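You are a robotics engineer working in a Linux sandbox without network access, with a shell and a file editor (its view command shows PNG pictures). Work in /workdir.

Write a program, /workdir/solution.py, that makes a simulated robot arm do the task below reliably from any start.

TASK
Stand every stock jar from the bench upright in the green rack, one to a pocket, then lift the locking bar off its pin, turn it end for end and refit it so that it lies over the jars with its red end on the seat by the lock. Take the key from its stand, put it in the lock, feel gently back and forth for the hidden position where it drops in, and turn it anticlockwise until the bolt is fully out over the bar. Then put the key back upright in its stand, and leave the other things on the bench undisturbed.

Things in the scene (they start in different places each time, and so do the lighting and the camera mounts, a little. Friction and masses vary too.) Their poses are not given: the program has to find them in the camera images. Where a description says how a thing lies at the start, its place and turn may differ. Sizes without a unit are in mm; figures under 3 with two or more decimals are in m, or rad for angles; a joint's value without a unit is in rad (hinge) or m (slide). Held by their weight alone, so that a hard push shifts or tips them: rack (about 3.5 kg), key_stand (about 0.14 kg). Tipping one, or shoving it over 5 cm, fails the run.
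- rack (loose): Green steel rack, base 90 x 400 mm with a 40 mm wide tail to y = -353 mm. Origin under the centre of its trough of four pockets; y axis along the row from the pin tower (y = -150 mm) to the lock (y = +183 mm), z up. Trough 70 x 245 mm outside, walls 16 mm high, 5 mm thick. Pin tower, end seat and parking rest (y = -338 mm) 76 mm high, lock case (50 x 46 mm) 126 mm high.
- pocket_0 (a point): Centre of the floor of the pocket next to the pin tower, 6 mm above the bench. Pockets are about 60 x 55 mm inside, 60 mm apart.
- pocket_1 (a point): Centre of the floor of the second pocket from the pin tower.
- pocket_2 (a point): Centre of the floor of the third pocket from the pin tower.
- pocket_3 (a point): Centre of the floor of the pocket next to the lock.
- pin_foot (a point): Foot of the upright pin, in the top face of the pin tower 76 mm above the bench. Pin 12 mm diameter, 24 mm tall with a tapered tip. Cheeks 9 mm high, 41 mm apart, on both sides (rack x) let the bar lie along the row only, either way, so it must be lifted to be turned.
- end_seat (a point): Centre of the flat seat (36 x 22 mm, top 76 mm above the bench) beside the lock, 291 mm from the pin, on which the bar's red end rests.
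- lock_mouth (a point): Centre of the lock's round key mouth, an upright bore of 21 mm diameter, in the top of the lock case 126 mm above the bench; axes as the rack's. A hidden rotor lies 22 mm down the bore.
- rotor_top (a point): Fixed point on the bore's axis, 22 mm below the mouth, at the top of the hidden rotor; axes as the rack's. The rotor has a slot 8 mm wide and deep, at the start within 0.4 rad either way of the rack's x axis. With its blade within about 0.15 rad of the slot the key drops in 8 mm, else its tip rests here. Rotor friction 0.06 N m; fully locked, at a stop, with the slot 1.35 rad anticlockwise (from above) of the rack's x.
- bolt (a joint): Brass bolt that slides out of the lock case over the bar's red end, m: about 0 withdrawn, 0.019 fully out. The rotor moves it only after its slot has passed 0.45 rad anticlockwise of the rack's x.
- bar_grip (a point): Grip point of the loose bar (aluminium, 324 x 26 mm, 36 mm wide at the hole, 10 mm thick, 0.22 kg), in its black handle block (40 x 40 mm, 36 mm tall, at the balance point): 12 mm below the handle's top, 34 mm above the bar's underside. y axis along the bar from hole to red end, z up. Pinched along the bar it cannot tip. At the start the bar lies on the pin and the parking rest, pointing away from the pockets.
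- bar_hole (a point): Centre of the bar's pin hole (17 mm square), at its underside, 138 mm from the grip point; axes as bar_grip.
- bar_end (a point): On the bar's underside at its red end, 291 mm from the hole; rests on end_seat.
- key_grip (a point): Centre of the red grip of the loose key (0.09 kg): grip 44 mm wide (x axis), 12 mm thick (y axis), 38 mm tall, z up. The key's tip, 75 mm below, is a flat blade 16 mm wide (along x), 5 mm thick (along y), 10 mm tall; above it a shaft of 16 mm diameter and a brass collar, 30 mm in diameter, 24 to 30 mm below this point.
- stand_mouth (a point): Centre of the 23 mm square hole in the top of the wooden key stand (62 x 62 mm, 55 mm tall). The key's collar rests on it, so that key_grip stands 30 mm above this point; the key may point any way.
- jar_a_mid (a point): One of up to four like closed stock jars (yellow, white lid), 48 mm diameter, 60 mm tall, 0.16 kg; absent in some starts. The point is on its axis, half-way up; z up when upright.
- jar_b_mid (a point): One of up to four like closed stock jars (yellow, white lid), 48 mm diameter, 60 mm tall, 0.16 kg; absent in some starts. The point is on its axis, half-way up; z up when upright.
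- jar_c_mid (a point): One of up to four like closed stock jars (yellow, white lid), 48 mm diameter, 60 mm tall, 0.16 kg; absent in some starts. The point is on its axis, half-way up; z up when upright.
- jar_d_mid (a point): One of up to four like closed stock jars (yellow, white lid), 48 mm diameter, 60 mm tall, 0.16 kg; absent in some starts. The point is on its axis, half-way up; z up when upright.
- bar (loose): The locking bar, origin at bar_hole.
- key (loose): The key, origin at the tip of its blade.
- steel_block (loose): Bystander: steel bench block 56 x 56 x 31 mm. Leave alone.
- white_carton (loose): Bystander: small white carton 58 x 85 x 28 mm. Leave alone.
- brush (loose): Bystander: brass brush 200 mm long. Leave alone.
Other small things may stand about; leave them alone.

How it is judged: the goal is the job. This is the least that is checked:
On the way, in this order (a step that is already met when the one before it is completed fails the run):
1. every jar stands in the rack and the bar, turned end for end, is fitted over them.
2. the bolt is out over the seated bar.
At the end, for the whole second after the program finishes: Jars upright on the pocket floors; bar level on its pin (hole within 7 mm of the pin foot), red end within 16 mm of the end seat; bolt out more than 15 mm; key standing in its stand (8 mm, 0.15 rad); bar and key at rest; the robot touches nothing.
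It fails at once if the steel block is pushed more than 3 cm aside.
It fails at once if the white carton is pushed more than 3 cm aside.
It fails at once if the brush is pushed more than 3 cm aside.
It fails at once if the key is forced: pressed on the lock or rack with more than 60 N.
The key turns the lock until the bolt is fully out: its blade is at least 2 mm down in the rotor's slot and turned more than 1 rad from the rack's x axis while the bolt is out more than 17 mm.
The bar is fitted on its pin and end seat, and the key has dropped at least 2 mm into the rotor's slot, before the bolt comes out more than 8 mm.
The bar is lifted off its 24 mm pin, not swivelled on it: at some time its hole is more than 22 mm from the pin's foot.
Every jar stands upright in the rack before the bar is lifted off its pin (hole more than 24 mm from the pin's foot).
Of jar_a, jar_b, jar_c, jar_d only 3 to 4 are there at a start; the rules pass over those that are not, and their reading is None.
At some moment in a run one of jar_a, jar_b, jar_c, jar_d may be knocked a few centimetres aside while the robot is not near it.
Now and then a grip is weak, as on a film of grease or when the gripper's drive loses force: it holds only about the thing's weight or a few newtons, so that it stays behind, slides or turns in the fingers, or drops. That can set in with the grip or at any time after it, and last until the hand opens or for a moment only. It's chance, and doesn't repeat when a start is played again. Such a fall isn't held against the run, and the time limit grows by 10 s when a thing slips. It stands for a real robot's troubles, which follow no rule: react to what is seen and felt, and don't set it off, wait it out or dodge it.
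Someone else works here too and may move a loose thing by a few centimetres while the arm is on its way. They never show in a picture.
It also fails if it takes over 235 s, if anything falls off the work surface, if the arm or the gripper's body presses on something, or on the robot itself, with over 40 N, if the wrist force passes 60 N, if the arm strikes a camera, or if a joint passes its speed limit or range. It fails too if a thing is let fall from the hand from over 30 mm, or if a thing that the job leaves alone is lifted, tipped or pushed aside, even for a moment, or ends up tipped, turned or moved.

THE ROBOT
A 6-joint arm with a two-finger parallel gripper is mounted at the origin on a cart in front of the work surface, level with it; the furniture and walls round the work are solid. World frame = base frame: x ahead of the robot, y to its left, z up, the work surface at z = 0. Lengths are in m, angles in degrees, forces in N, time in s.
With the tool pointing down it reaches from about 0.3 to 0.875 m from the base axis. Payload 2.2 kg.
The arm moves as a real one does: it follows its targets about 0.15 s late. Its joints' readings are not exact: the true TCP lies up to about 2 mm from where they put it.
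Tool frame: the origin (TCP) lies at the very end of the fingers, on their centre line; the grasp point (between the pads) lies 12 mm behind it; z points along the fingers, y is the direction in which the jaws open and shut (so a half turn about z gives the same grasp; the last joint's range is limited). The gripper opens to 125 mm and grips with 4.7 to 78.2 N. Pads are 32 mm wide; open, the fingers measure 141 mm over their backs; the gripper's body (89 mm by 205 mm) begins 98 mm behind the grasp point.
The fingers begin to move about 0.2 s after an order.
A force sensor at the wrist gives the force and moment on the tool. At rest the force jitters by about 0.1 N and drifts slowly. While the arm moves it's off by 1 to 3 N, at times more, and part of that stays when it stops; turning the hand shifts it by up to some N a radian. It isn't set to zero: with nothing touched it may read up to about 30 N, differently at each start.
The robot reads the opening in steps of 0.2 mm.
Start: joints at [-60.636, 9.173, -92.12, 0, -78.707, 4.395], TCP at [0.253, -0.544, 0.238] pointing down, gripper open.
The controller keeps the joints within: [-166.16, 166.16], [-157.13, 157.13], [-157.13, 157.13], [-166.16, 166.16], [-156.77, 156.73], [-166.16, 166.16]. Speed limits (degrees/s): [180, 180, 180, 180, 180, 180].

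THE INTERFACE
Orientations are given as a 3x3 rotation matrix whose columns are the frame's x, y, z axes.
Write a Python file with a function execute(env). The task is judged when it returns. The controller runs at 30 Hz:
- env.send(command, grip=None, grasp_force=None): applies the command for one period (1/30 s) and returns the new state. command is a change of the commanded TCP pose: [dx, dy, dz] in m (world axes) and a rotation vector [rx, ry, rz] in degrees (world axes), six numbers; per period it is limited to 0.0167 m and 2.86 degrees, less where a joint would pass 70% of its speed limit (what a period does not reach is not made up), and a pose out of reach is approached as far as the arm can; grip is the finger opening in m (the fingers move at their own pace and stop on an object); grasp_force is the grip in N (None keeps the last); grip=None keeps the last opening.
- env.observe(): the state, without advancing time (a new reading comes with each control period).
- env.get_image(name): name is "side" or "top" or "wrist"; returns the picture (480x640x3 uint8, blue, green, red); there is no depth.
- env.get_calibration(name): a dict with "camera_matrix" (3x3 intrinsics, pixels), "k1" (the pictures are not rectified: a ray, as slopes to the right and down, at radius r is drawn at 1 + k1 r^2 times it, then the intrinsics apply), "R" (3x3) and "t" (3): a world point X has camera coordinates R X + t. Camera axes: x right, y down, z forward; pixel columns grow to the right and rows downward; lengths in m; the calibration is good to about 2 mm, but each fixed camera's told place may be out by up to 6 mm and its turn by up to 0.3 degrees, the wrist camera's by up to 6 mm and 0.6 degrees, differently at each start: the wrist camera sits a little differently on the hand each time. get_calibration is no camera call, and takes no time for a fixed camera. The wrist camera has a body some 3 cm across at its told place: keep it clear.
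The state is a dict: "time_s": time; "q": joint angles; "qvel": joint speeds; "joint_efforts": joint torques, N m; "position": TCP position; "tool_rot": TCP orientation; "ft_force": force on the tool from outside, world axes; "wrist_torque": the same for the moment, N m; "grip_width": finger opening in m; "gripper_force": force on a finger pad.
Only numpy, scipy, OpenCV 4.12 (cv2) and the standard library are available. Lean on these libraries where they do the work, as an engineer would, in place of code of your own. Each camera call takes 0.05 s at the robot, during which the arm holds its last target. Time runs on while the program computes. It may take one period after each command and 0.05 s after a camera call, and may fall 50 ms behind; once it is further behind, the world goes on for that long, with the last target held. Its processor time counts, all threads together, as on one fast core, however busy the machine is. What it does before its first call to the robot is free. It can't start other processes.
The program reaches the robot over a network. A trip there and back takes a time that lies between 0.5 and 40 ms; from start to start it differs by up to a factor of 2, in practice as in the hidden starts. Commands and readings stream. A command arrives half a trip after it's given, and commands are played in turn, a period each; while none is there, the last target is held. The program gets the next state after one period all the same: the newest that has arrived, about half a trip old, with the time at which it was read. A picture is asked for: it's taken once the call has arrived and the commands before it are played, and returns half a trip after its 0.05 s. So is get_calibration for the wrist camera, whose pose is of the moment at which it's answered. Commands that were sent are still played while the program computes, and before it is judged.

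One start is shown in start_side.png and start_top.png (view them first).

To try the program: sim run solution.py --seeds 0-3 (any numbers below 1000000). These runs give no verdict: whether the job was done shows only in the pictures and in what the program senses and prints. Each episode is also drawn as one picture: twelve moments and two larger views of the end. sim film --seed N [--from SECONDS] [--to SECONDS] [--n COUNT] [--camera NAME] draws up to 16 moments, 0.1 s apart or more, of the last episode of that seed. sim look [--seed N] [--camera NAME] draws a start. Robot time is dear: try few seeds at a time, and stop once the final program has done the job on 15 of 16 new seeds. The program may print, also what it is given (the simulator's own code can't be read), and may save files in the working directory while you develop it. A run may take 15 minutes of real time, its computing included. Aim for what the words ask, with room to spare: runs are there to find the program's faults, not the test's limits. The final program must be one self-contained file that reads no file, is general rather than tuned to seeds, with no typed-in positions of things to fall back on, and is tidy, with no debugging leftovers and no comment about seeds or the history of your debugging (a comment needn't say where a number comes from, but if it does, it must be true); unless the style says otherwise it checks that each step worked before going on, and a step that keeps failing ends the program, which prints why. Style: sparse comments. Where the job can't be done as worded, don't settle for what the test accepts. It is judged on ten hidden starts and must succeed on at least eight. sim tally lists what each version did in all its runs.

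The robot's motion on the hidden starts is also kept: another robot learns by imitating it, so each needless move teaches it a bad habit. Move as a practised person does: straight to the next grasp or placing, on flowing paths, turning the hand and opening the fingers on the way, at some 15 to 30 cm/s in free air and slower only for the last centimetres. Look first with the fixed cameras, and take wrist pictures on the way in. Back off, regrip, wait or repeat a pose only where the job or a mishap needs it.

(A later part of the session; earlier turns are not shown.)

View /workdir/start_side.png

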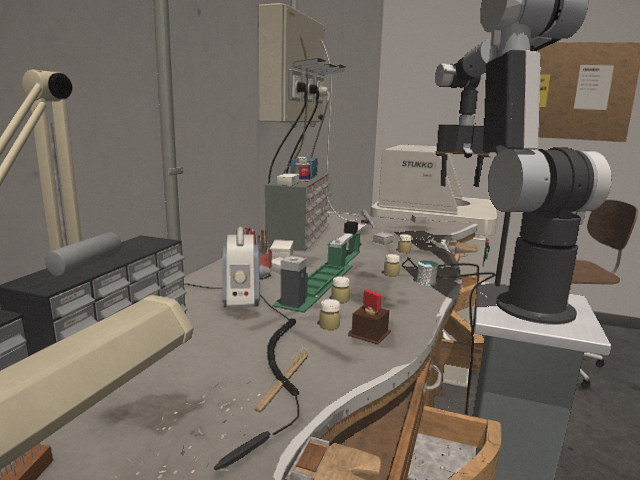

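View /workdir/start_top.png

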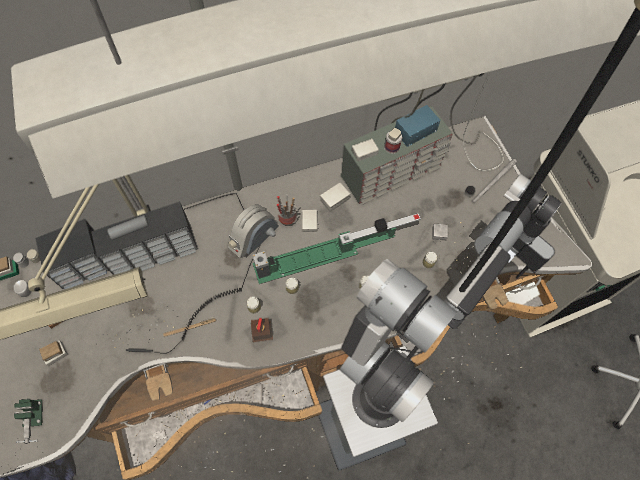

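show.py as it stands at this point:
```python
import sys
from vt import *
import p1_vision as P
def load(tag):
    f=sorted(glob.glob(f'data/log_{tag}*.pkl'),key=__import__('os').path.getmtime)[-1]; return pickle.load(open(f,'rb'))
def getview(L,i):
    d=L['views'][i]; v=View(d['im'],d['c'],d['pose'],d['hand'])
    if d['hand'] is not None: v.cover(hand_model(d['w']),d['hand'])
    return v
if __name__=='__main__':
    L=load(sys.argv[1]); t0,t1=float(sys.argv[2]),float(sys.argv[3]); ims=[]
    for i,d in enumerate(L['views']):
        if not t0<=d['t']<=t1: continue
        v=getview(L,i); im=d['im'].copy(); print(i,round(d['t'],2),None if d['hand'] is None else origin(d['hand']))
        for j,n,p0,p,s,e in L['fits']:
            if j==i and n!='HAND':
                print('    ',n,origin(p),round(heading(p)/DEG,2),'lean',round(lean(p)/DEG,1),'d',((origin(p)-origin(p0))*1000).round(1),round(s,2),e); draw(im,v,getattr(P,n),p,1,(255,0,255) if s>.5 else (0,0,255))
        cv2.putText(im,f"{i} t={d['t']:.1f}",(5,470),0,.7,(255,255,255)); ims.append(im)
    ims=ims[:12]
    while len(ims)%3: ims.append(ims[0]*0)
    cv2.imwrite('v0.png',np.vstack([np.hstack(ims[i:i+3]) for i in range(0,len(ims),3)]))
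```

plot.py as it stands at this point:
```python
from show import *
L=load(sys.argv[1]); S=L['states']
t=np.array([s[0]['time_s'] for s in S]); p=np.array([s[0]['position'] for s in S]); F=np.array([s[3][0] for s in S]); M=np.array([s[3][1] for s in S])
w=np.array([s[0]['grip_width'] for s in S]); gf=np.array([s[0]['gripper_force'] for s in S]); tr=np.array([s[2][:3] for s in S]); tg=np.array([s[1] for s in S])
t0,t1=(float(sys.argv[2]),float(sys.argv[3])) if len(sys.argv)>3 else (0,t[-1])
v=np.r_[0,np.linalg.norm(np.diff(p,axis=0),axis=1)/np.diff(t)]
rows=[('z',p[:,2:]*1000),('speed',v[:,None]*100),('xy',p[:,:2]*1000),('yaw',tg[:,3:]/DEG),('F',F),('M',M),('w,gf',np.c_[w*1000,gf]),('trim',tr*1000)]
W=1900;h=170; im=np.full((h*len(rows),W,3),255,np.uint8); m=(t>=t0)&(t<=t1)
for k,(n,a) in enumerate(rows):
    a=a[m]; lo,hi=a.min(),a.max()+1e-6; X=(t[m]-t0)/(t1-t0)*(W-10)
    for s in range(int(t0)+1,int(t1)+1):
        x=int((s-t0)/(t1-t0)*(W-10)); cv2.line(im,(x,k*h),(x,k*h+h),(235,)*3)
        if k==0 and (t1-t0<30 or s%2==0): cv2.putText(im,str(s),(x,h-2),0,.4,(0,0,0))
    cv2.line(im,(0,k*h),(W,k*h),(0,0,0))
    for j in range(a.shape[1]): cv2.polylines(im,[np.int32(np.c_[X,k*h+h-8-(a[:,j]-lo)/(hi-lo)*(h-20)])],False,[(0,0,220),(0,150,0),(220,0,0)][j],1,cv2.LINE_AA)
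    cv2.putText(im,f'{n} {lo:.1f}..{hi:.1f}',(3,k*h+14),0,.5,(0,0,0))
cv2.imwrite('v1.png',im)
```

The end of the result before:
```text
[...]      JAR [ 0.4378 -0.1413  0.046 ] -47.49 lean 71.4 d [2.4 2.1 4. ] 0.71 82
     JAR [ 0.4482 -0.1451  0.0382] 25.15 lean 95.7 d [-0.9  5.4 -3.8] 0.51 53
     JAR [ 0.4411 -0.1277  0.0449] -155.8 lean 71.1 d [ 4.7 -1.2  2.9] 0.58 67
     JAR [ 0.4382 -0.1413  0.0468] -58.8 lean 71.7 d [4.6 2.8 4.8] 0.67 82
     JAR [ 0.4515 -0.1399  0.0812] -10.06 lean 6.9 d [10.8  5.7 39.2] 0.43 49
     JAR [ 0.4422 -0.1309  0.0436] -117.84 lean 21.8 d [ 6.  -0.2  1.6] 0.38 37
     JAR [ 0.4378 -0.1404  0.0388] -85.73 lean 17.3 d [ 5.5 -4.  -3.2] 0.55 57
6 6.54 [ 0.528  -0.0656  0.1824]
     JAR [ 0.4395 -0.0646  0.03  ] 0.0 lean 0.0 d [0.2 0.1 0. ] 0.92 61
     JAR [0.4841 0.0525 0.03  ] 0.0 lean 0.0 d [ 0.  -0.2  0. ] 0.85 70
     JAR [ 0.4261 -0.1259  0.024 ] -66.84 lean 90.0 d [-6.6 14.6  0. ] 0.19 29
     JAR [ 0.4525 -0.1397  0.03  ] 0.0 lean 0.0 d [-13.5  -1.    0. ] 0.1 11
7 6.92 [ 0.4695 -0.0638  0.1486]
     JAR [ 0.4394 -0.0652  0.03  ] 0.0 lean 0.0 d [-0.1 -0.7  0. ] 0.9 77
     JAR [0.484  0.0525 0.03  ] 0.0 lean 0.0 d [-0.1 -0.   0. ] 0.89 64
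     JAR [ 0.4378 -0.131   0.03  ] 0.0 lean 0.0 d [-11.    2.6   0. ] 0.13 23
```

```bash
cd /workdir && sed -i 's/"cap":9/"cap":70/' drop.json && sim run drop.py --seeds 106,34 2>&1 | grep -v '^      \|^        ' | tail -30
```

```text
seed 106: ran (41.52 s, 0.66 s of it while the program computed)
  peaks (forces smoothed over 0.04 s; joint_speed as a share of its limit): {'wrist_N': 6.09, 'joint_speed': 0.52}
  printed:
    drop JAR_GRIP 1 0.51
    [3.6] racking a jar: it slipped from the fingers
    [18.3] racking a jar: it slipped from the fingers
    [40.2] done: jars racked, bar fitted, lock turned to its stop, key back in its stand
    jars {0: array([ 1.7, -0.8]), 2: array([ 1.3, -0.5]), 1: array([ 1.3, -0.6]), 3: array([ 1.2, -0.1])} bar [-0.  0.  0.] key [-0.  0. 10.]
    log 0.1930_0.5831
seed 34: ran (42.0 s, 0.47 s of it while the program computed)
  peaks (forces smoothed over 0.04 s; joint_speed as a share of its limit): {'wrist_N': 7.52, 'joint_speed': 0.35}
  printed:
    drop JAR_GRIP 1 0.76
    [5.1] racking a jar: it slipped from the fingers
    [21.9] racking a jar: it does not stand as it seemed to
    [40.6] done: jars racked, bar fitted, lock turned to its stop, key back in its stand
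    jars {0: array([0.8, 0.1]), 1: array([0.5, 0.2]), 2: array([0.7, 0.3]), 3: array([2.4, 0.2])} bar [ 0. -0.  0.] key [-1.3 -3.4 10. ]
    log 0.2328_0.5844
seed 34 drawn, picture: /workdir/pics/film_76_34.png
seed 106 drawn, picture: /workdir/pics/film_76_106.png
2 run
```

```bash
cd /workdir && md5sum solution.py && sim run solution.py --seeds 200-207 2>&1 | grep -v 'drawn\|printed'
```

```text
6f939ac3162e54de4a6357df5409d024  solution.py
seed 200: ran (41.43 s, 0.22 s of it while the program computed)
  peaks (forces smoothed over 0.04 s; joint_speed as a share of its limit): {'wrist_N': 6.14, 'joint_speed': 0.5}
    done: jars racked, bar fitted, lock turned to its stop, key back in its stand
seed 201: ran (53.44 s, 0.23 s of it while the program computed)
  peaks (forces smoothed over 0.04 s; joint_speed as a share of its limit): {'wrist_N': 6.75, 'joint_speed': 0.48}; upsets: ['jar_c knocked at 9.0 s']
    racking a jar: the target is not to be seen where it was
    done: jars racked, bar fitted, lock turned to its stop, key back in its stand
seed 202: ran (47.06 s, 0.27 s of it while the program computed)
  peaks (forces smoothed over 0.04 s; joint_speed as a share of its limit): {'wrist_N': 7.57, 'joint_speed': 0.48}; upsets: ['jar_a knocked at 31.6 s']
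    done: jars racked, bar fitted, lock turned to its stop, key back in its stand
seed 203: ran (47.09 s, 0.35 s of it while the program computed)
  peaks (forces smoothed over 0.04 s; joint_speed as a share of its limit): {'wrist_N': 5.28, 'joint_speed': 0.48}; upsets: ['jar_a was moved 23 mm at 2.3 s', 'jar_d knocked at 17.9 s']
    racking a jar: the target is not to be seen where it was
    racking a jar: the target is not to be seen where it was
    racking a jar: the target is not to be seen where it was
    done: jars racked, bar fitted, lock turned to its stop, key back in its stand
seed 204: ran (43.39 s, 0.19 s of it while the program computed)
  peaks (forces smoothed over 0.04 s; joint_speed as a share of its limit): {'wrist_N': 7.62, 'joint_speed': 0.5}; upsets: ['jar_b knocked at 19.9 s']
    done: jars racked, bar fitted, lock turned to its stop, key back in its stand
seed 205: ran (46.13 s, 0.26 s of it while the program computed)
  peaks (forces smoothed over 0.04 s; joint_speed as a share of its limit): {'wrist_N': 7.15, 'joint_speed': 0.48}; upsets: ['jar_a was moved 21 mm at 4.0 s', 'jar_a knocked at 11.7 s']
    done: jars racked, bar fitted, lock turned to its stop, key back in its stand
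seed 206: ran (41.43 s, 0.28 s of it while the program computed)
  peaks (forces smoothed over 0.04 s; joint_speed as a share of its limit): {'wrist_N': 7.05, 'joint_speed': 0.46}; upsets: ['jar_a was moved 22 mm at 3.9 s']
    done: jars racked, bar fitted, lock turned to its stop, key back in its stand
seed 207: ran (44.45 s, 0.23 s of it while the program computed)
  peaks (forces smoothed over 0.04 s; joint_speed as a share of its limit): {'wrist_N': 11.02, 'joint_speed': 0.48}; upsets: ['jar_b was moved 16 mm at 4.9 s', 'jar_c knocked at 38.5 s']
    racking a jar: the hand bumped into something
    turning the lock: it slipped from the fingers
    done: jars racked, bar fitted, lock turned to its stop, key back in its stand
8 run
```

```bash
cd /workdir && sim film --seed 207 --from 3 --to 18 --n 16 --camera wrist; echo '{"kind":"KEY_FLAT_GRIP","nth":[9],"delay":[0.65,1.3],"steps":"j","salt":2,"cap":40}' > drop.json && sim run drop.py --seeds 201,203,207 2>&1 | grep -v '^      \|^        \|drawn' | tail -30
```

```text
picture: /workdir/pics/part_7_207.png
seed 201: ran (30.85 s, 0.28 s of it while the program computed)
  peaks (forces smoothed over 0.04 s; joint_speed as a share of its limit): {'wrist_N': 6.63, 'joint_speed': 0.31}; upsets: ['jar_c knocked at 9.0 s']
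  printed:
    drop KEY_FLAT_GRIP 9 0.72
    [14.3] racking a jar: the target is not to be seen where it was
    [17.6] racking a jar: it slipped from the fingers
    [29.6] done: jars racked, bar fitted, lock turned to its stop, key back in its stand
    jars {0: array([ 0.5, -0.1]), 2: array([0.5, 0.2]), 1: array([0.6, 0.2]), 3: array([0.6, 0.4])} bar [0. 0. 0.] key [-0.  0. 10.]
    log 0.2187_0.5925
seed 203: ran (25.37 s, 0.42 s of it while the program computed)
  peaks (forces smoothed over 0.04 s; joint_speed as a share of its limit): {'wrist_N': 6.03, 'joint_speed': 0.29}; upsets: ['jar_a was moved 23 mm at 2.3 s', 'jar_d knocked at 18.1 s']
  printed:
    drop KEY_FLAT_GRIP 9 1.16
    [20.2] racking a jar: the target is not to be seen where it was
    [21.8] racking a jar: the target is not to be seen where it was
    [23.3] racking a jar: the target is not to be seen where it was
    [24.0] done: jars racked, bar fitted, lock turned to its stop, key back in its stand
    jars {0: array([0.1, 0.3]), 1: array([0.8, 0.2]), 3: array([0.6, 0.3])} bar [-0.  0.  0.] key [-3.9  1.1 10. ]
    log 0.2316_0.5838
seed 207: ran (17.49 s, 0.26 s of it while the program computed)
  peaks (forces smoothed over 0.04 s; joint_speed as a share of its limit): {'wrist_N': 11.04, 'joint_speed': 0.3}; upsets: ['jar_b was moved 16 mm at 4.9 s']
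  printed:
    drop KEY_FLAT_GRIP 9 1.14
    [2.6] racking a jar: the hand bumped into something
    [16.2] done: jars racked, bar fitted, lock turned to its stop, key back in its stand
    jars {0: array([0.3, 0.2]), 1: array([0.6, 0.3]), 2: array([0.5, 0. ])} bar [ 0. -0.  0.] key [-0.  0. 10.]
    log 0.2182_0.5890
3 run
```

```bash
cd /workdir && python3 show.py 0.2182 0 5 | cut -c1-130| grep -v '0.0 0$'; cp v0.png va.png; python3 plot.py 0.2182 0 5; python3 show.py 0.2316 15 24 | cut -c1-130| grep -v '0.0 0$' | head -70; cp v0.png vb.png;  python3 show.py 0.2187 11.5 16 | cut -c1-130| grep -v '0.0 0$' | head -60
```

View /workdir/va.png

View /workdir/v1.png

View /workdir/vb.png

View /workdir/v0.png

```text
0 0.05 [ 0.2537 -0.5427  0.2345]
1 0.11 None
     RACK [0.6022 0.1035 0.    ] 3.83 lean 0.0 d [1.9 1.5 0. ] 0.73 66
     JAR [ 0.4653 -0.0468  0.03  ] 0.0 lean 0.0 d [-1.3  0.1  0. ] 0.91 23
     JAR [0.5007 0.1534 0.03  ] 0.0 lean 0.0 d [-0.8  0.1  0. ] 1.0 23
     JAR [ 0.321  -0.3766  0.03  ] 0.0 lean 0.0 d [1.1 3.2 0. ] 1.0 23
2 0.16 None
     JAR [ 0.3288 -0.3593  0.03  ] 0.0 lean 0.0 d [-0.3 -0.2  0. ] 0.8 23
     JAR [ 0.4722 -0.035   0.03  ] 0.0 lean 0.0 d [-0.8  0.2  0. ] 0.94 31
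     JAR [0.5067 0.1631 0.03  ] 0.0 lean 0.0 d [1.7 0.6 0. ] 0.81 30
3 1.07 [ 0.2791 -0.4821  0.2048]
     JAR [ 0.3237 -0.3731  0.03  ] 0.0 lean 0.0 d [2.8 3.5 0. ] 0.93 57
4 1.45 [ 0.3121 -0.4025  0.1501]
     JAR [ 0.3235 -0.3734  0.03  ] 0.0 lean 0.0 d [-0.3 -0.3  0. ] 0.89 83
16 15.05 [0.4768 0.2451 0.1267]
     JAR [0.4767 0.2454 0.1298] -0.02 lean 0.3 d [-0.1  0.2  0. ] 0.66 60
     JAR [0.4767 0.2453 0.1304] -0.02 lean 0.6 d [-0.1  0.1  0.5] 0.64 59
     RACK [0.5663 0.1063 0.    ] -0.16 lean 0.0 d [ 0.6 -0.5  0. ] 0.45 138
     RACK [0.5663 0.1063 0.    ] -0.16 lean 0.0 d [ 0.6 -0.5  0. ] 0.45 138
     RACK [0.5663 0.1073 0.    ] -0.15 lean 0.0 d [0.6 0.5 0. ] 0.86 111
17 15.6 [0.5631 0.1977 0.1116]
     JAR [0.5632 0.1981 0.1147] 0.06 lean 0.1 d [0.1 0.  0. ] 0.86 66
     JAR [0.5631 0.1978 0.1158] 0.06 lean 0.5 d [ 0.  -0.3  1.1] 0.89 65
     RACK [0.5652 0.1068 0.    ] -0.17 lean 0.0 d [-1.1 -0.6  0. ] 0.92 181
18 16.92 [0.5656 0.1965 0.0325]
     JAR [0.566  0.1971 0.036 ] 0.0 lean 0.0 d [0.6 0.3 0. ] 0.82 82
19 19.21 [ 0.5481 -0.2343  0.1409]
     JAR [ 0.5468 -0.311   0.03  ] 0.0 lean 0.0 d [-0.7 -0.3  0. ] 0.53 37
20 19.93 [ 0.5486 -0.3102  0.1085]
     JAR [ 0.5469 -0.3102  0.03  ] 0.0 lean 0.0 d [ 0.9 -2.6  0. ] 0.48 50
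21 20.18 [ 0.548  -0.3102  0.1001]
     JAR [ 0.5471 -0.31    0.03  ] 0.0 lean 0.0 d [ 1.3 -2.7  0. ] 0.48 51
22 20.79 [ 0.5482 -0.3111  0.1252]
     JAR [ 0.5469 -0.31    0.03  ] 0.0 lean 0.0 d [ 1.  -2.5  0. ] 0.45 50
23 20.84 None
     JAR [ 0.5373 -0.3152  0.03  ] 0.0 lean 0.0 d [-0.2  0.5  0. ] 0.69 22
     JAR [0.5631 0.0509 0.03  ] 0.0 lean 0.0 d [ 5.9 14.3  0. ] 0.7 25
     JAR [0.5611 0.1742 0.03  ] 0.0 lean 0.0 d [-2.   0.9  0. ] 0.67 25
24 20.89 None
     JAR [ 0.5468 -0.2969  0.03  ] 0.0 lean 0.0 d [-1.5 -0.4  0. ] 0.69 19
     JAR [0.5653 0.0267 0.03  ] 0.0 lean 0.0 d [-1.3  2.2  0. ] 1.0 23
     JAR [0.5669 0.0872 0.03  ] 0.0 lean 0.0 d [-1.3 -2.1  0. ] 1.0 24
     JAR [0.563  0.2053 0.03  ] 0.0 lean 0.0 d [0.1 0.4 0. ] 1.0 23
25 21.04 [ 0.547  -0.3106  0.1292]
     JAR [ 0.5469 -0.3101  0.03  ] 0.0 lean 0.0 d [9.6 5.1 0. ] 0.47 49
     JAR [ 0.547  -0.3101  0.03  ] 0.0 lean 0.0 d [ 3.  -2.4  0. ] 0.47 50
26 21.52 [ 0.5378 -0.3156  0.1152]
     JAR [ 0.5469 -0.3101  0.03  ] 0.0 lean 0.0 d [-0.8 -1.4  0. ] 0.48 54
27 21.77 [ 0.537  -0.3152  0.1012]
     JAR [ 0.5468 -0.31    0.03  ] 0.0 lean 0.0 d [ 0.9 -1.3  0. ] 0.47 54
28 22.39 [ 0.5381 -0.3157  0.1265]
     JAR [ 0.5469 -0.3099  0.03  ] 0.0 lean 0.0 d [-0.8 -1.2  0. ] 0.48 55
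29 22.44 None
     JAR [ 0.5376 -0.3159  0.03  ] 0.0 lean 0.0 d [-0.   0.6  0. ] 0.69 22
     JAR [0.5649 0.0547 0.03  ] 0.0 lean 0.0 d [-1.4  7.2  0. ] 0.75 28
     JAR [0.5611 0.1742 0.03  ] 0.0 lean 0.0 d [-2.  1.  0.] 0.68 26
30 22.49 None
     JAR [ 0.5439 -0.2991  0.03  ] 0.0 lean 0.0 d [-3.3 -0.2  0. ] 0.54 17
     JAR [0.5655 0.0267 0.03  ] 0.0 lean 0.0 d [-1.4  2.3  0. ] 1.0 23
     JAR [0.5668 0.0872 0.03  ] 0.0 lean 0.0 d [-0.9 -2.   0. ] 1.0 24
     JAR [0.563  0.2053 0.03  ] 0.0 lean 0.0 d [0.1 0.4 0. ] 1.0 23
31 22.64 [ 0.5369 -0.3151  0.1304]
     JAR [ 0.5466 -0.3099  0.03  ] 0.0 lean 0.0 d [9. 6. 0.] 0.31 49
     JAR [ 0.5469 -0.31    0.03  ] 0.0 lean 0.0 d [-0.8 -1.1  0. ] 0.46 53
32 22.99 [ 0.5387 -0.3164  0.1215]
     JAR [ 0.5468 -0.3101  0.03  ] 0.0 lean 0.0 d [ 1.3 -3.4  0. ] 0.48 54
33 23.27 [ 0.5371 -0.3158  0.1016]
     JAR [ 0.5468 -0.31    0.03  ] 0.0 lean 0.0 d [ 1.  -1.3  0. ] 0.46 53
34 23.89 [ 0.5385 -0.3164  0.127 ]
     JAR [ 0.5469 -0.31    0.03  ] 0.0 lean 0.0 d [ 1.2 -3.3  0. ] 0.46 53
35 23.94 None
     JAR [ 0.5289 -0.3165  0.03  ] 0.0 lean 0.0 d [1.7 1.9 0. ] 0.59 20
     JAR [0.5649 0.0554 0.03  ] 0.0 lean 0.0 d [-1.5  7.2  0. ] 0.75 28
     JAR [0.561  0.1739 0.03  ] 0.0 lean 0.0 d [-1.8  0.4  0. ] 0.6 24
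36 24.0 None
     JAR [ 0.5443 -0.2981  0.03  ] 0.0 lean 0.0 d [-2.9  1.1  0. ] 0.69 18
     JAR [0.5654 0.0268 0.03  ] 0.0 lean 0.0 d [-1.6  1.8  0. ] 1.0 23
     JAR [0.5669 0.0873 0.03  ] 0.0 lean 0.0 d [-0.8 -1.8  0. ] 1.0 24
     JAR [0.5632 0.2052 0.03  ] 0.0 lean 0.0 d [-0.1  0.2  0. ] 1.0 23
13 11.91 [0.6006 0.1665 0.0329]
     JAR [0.6011 0.1675 0.036 ] 0.0 lean 0.0 d [0.5 0.2 0. ] 0.86 83
14 13.32 [ 0.4707 -0.016   0.0889]
     JAR [ 0.4155 -0.091   0.03  ] 0.0 lean 0.0 d [-2.   0.3  0. ] 0.04 9
     JAR [ 0.4321 -0.1318  0.03  ] 0.0 lean 0.0 d [8.6 1.6 0. ] 0.28 25
15 14.01 [ 0.4181 -0.0909  0.0778]
     JAR [ 0.5535 -0.2036  0.03  ] 0.0 lean 0.0 d [ 0.6 -6.4  0. ] 0.64 66
16 14.3 [ 0.4176 -0.0911  0.0751]
     JAR [ 0.5534 -0.2036  0.03  ] 0.0 lean 0.0 d [-0.1  0.   0. ] 0.67 68
17 14.92 [ 0.4182 -0.0914  0.0997]
     JAR [ 0.5534 -0.2037  0.03  ] 0.0 lean 0.0 d [-0.1 -0.1  0. ] 0.66 65
18 15.87 [ 0.4927 -0.1545  0.0928]
     JAR [ 0.5533 -0.2034  0.03  ] 0.0 lean 0.0 d [-0.1  0.2  0. ] 0.77 67
     JAR [ 0.4376 -0.1284  0.03  ] 0.0 lean 0.0 d [ 0.6 -1.3  0. ] 0.76 66
```

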